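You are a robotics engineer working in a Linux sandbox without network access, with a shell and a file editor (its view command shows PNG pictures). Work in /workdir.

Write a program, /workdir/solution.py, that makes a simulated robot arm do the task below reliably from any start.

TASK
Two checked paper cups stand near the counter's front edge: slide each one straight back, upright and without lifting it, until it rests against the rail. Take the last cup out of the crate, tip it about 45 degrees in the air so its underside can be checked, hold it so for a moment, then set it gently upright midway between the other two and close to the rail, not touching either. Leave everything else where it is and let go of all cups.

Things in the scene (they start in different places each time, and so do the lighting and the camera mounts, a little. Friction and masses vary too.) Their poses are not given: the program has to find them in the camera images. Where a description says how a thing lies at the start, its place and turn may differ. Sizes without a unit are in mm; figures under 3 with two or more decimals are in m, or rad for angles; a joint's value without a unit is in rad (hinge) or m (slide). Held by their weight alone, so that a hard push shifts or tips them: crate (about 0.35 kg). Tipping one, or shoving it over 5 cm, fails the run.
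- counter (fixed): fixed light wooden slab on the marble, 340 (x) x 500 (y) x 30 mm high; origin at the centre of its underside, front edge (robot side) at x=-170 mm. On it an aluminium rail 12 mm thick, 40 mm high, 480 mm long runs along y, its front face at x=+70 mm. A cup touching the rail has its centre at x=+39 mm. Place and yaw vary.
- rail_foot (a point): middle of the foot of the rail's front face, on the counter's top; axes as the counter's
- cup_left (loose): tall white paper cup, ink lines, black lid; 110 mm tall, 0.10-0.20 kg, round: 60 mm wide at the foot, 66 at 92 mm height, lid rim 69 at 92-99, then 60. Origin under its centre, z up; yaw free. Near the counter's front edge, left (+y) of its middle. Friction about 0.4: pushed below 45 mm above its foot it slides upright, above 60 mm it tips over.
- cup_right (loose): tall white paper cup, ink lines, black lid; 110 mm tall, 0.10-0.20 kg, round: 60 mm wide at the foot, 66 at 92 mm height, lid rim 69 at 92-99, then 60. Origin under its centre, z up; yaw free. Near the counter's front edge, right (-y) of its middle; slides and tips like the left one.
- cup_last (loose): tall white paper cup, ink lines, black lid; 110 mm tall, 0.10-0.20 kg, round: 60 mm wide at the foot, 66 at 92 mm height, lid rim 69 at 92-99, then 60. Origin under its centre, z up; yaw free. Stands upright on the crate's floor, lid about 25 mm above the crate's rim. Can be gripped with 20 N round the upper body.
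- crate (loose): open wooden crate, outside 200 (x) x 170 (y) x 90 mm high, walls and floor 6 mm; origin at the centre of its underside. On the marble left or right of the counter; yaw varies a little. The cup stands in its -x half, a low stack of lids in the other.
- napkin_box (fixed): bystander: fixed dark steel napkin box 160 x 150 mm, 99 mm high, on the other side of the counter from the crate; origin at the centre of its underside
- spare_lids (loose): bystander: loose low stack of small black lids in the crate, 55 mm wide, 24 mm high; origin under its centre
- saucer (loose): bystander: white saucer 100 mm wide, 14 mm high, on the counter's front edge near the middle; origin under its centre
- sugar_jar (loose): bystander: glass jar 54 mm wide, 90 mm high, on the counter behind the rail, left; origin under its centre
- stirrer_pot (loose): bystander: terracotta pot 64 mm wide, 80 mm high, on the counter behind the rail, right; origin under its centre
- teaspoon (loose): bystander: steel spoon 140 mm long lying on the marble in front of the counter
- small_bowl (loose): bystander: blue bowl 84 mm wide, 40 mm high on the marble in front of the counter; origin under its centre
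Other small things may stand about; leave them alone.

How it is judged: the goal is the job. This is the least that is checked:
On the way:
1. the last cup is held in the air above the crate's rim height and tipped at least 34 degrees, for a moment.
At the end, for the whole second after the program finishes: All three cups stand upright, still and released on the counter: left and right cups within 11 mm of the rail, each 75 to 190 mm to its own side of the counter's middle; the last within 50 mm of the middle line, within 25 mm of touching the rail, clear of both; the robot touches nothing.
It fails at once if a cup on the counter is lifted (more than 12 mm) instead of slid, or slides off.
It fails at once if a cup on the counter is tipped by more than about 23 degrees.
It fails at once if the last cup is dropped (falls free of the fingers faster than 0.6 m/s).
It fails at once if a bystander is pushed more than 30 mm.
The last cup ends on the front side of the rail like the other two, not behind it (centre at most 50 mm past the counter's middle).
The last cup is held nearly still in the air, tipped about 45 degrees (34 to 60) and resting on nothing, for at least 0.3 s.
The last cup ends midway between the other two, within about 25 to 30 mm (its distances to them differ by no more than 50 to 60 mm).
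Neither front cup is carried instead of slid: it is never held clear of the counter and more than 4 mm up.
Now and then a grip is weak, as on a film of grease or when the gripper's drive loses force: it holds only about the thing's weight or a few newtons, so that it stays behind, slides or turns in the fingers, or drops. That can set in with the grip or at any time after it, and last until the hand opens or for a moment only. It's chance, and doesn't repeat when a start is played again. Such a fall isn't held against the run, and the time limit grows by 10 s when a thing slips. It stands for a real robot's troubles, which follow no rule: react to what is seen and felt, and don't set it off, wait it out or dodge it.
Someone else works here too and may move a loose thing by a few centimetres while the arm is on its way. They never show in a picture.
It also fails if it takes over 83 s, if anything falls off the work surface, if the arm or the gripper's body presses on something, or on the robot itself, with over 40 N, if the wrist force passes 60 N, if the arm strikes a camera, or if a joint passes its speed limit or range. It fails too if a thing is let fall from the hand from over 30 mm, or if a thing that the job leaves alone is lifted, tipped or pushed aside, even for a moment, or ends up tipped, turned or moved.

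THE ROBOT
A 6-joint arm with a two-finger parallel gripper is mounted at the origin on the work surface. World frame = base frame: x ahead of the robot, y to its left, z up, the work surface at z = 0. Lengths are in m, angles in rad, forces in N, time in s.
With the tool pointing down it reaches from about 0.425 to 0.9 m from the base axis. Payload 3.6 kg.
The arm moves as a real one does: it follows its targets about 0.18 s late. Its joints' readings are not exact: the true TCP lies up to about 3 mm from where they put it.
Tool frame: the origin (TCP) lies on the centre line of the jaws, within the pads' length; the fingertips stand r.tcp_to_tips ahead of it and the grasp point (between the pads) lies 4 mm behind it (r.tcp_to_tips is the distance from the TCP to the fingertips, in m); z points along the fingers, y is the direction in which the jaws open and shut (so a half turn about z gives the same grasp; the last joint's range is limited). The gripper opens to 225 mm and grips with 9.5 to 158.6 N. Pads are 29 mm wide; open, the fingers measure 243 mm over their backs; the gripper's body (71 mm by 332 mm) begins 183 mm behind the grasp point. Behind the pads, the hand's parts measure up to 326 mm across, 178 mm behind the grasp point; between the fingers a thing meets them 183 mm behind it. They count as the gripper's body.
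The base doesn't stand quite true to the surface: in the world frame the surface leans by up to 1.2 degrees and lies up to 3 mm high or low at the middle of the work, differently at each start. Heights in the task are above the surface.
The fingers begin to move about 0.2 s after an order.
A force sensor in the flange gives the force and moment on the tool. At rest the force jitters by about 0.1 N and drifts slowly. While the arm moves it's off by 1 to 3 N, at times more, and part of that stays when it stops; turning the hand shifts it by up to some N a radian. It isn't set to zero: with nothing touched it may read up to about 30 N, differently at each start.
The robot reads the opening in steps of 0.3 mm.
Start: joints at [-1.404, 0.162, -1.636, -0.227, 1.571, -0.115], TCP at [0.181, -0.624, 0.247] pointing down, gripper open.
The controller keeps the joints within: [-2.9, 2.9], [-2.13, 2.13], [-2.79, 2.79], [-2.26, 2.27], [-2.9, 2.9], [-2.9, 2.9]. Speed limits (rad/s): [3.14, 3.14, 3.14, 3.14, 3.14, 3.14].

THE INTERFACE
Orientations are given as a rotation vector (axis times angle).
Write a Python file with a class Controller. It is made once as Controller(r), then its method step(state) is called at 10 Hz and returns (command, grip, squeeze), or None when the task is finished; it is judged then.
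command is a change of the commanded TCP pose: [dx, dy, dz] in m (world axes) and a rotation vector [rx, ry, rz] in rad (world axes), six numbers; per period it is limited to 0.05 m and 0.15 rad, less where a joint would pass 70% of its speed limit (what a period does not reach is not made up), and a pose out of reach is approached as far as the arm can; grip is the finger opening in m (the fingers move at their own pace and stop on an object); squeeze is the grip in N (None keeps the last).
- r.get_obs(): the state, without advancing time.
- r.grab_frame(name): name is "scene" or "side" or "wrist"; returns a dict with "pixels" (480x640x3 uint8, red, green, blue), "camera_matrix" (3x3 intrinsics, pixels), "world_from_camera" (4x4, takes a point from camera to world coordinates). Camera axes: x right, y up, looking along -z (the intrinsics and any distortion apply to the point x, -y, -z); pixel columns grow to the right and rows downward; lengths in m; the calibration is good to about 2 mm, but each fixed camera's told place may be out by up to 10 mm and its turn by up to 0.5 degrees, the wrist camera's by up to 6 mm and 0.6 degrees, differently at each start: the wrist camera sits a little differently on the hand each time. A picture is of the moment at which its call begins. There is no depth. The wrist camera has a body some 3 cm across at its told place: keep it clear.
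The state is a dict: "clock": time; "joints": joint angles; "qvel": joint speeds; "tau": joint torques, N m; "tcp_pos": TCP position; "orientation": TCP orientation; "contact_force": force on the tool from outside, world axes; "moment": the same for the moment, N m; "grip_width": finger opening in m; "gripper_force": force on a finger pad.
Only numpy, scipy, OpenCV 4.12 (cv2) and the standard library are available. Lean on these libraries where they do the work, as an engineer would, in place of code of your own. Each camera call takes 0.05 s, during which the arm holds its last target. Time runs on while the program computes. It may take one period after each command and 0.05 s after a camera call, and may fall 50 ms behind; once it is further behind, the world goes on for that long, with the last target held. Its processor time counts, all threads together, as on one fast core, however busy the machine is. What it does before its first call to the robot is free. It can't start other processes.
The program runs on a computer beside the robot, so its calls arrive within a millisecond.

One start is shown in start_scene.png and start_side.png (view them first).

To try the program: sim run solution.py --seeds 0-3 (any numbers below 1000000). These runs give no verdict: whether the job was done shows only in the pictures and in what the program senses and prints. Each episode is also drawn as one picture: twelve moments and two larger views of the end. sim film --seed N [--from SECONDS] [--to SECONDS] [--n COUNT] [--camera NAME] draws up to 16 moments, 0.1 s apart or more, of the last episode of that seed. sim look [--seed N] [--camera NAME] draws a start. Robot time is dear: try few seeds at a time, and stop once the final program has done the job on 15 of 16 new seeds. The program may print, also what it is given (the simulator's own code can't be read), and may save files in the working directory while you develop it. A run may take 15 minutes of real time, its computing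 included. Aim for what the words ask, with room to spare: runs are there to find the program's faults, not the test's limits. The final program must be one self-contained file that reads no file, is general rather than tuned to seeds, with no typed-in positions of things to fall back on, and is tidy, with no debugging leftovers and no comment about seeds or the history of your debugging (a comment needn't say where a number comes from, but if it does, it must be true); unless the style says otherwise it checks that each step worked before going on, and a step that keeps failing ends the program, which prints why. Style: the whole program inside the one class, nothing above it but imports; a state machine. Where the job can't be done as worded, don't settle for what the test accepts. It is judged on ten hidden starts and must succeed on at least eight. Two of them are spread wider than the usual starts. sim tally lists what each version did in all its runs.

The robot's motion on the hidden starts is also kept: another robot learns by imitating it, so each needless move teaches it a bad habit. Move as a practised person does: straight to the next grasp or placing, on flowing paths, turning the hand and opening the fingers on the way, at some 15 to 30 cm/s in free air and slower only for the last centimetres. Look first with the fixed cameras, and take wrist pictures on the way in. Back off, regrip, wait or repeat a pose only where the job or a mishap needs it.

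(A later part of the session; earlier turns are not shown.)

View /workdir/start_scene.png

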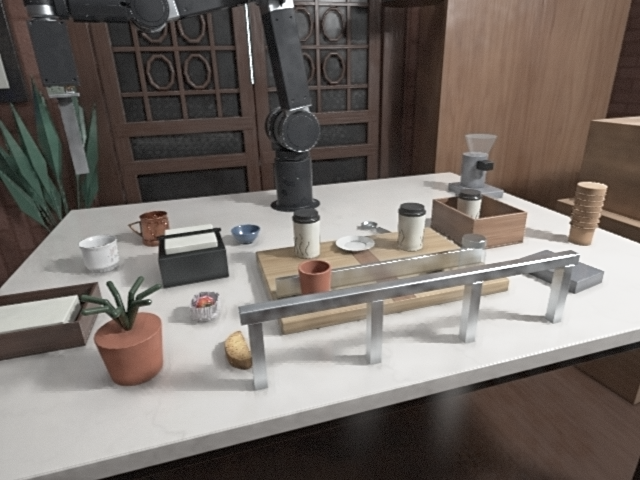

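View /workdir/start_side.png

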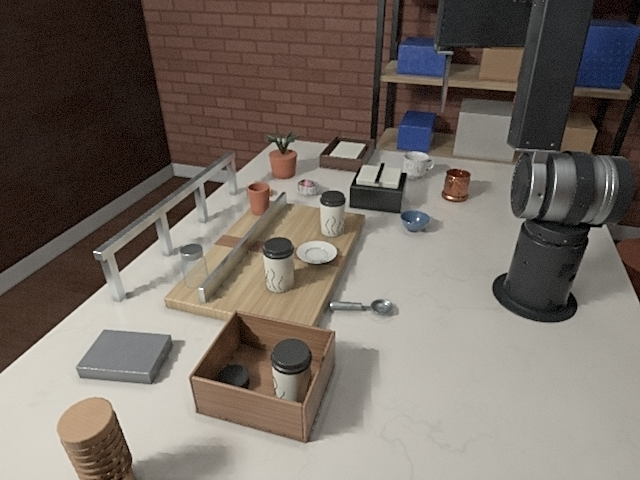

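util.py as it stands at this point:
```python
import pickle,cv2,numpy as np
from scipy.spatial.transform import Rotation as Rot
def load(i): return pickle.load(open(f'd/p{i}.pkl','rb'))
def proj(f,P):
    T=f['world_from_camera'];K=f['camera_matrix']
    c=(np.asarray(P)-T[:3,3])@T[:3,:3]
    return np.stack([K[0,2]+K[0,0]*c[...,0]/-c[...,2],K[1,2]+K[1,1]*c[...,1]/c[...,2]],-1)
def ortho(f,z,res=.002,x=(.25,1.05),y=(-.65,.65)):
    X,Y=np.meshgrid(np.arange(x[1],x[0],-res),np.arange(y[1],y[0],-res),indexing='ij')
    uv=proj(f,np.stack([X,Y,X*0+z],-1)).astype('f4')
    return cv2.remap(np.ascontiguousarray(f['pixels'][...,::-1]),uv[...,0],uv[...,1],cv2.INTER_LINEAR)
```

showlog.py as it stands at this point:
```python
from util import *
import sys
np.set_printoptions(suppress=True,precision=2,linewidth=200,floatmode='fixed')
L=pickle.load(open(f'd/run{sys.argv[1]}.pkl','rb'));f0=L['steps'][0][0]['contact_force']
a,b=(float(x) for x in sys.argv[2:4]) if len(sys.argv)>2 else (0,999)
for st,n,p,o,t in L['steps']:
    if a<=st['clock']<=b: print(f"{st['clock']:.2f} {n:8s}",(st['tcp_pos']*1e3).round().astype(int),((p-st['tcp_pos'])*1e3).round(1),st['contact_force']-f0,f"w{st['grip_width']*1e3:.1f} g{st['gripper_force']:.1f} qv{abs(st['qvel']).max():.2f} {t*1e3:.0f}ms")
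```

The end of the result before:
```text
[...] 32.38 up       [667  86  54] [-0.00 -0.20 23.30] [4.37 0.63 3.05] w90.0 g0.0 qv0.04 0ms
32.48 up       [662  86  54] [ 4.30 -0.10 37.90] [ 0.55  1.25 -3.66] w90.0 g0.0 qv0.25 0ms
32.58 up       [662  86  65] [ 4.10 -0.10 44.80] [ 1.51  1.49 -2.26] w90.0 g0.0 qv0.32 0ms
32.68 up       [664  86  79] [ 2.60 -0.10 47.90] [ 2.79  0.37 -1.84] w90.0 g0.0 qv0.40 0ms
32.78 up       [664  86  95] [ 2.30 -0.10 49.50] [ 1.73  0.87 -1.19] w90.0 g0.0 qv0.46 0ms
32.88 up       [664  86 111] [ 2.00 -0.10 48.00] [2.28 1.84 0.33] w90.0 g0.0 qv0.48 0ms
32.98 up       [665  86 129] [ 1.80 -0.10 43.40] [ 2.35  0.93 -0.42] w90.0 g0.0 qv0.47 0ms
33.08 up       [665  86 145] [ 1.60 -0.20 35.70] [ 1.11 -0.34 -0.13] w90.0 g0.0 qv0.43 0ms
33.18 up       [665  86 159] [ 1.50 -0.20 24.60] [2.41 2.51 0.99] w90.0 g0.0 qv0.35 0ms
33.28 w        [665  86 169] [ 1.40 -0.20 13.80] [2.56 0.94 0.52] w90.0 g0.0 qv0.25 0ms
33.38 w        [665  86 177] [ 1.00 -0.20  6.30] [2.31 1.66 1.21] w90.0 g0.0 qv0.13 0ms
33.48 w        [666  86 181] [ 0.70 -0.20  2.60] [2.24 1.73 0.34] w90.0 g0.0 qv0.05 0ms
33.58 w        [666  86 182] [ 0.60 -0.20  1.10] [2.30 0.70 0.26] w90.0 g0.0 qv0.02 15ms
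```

View /workdir/pics/film_24_11.png

```bash
cd /workdir; cat > frames.py <<'E'
from util import *
import sys
L=pickle.load(open(f'd/run{sys.argv[1]}.pkl','rb'));fr=L['frames']
sel=[int(x) for x in sys.argv[2].split(',')] if len(sys.argv)>2 else range(len(fr))
ims=[]
for i in sel:
    n,o,f,s=fr[i];im=np.ascontiguousarray(f['pixels'][...,::-1])
    cv2.putText(im,f"{i} {s} {o['clock']:.1f}",(5,30),0,1,(0,255,255),2);ims.append(im)
c=3 if len(ims)<=12 else 8
while len(ims)%c: ims.append(ims[0]*0)
m=np.vstack([np.hstack(ims[k:k+c]) for k in range(0,len(ims),c)])
cv2.imwrite('d/z.png',cv2.resize(m,None,fx=3/c,fy=3/c,interpolation=cv2.INTER_AREA))
E
python3 frames.py 0
```

View /workdir/d/z.png

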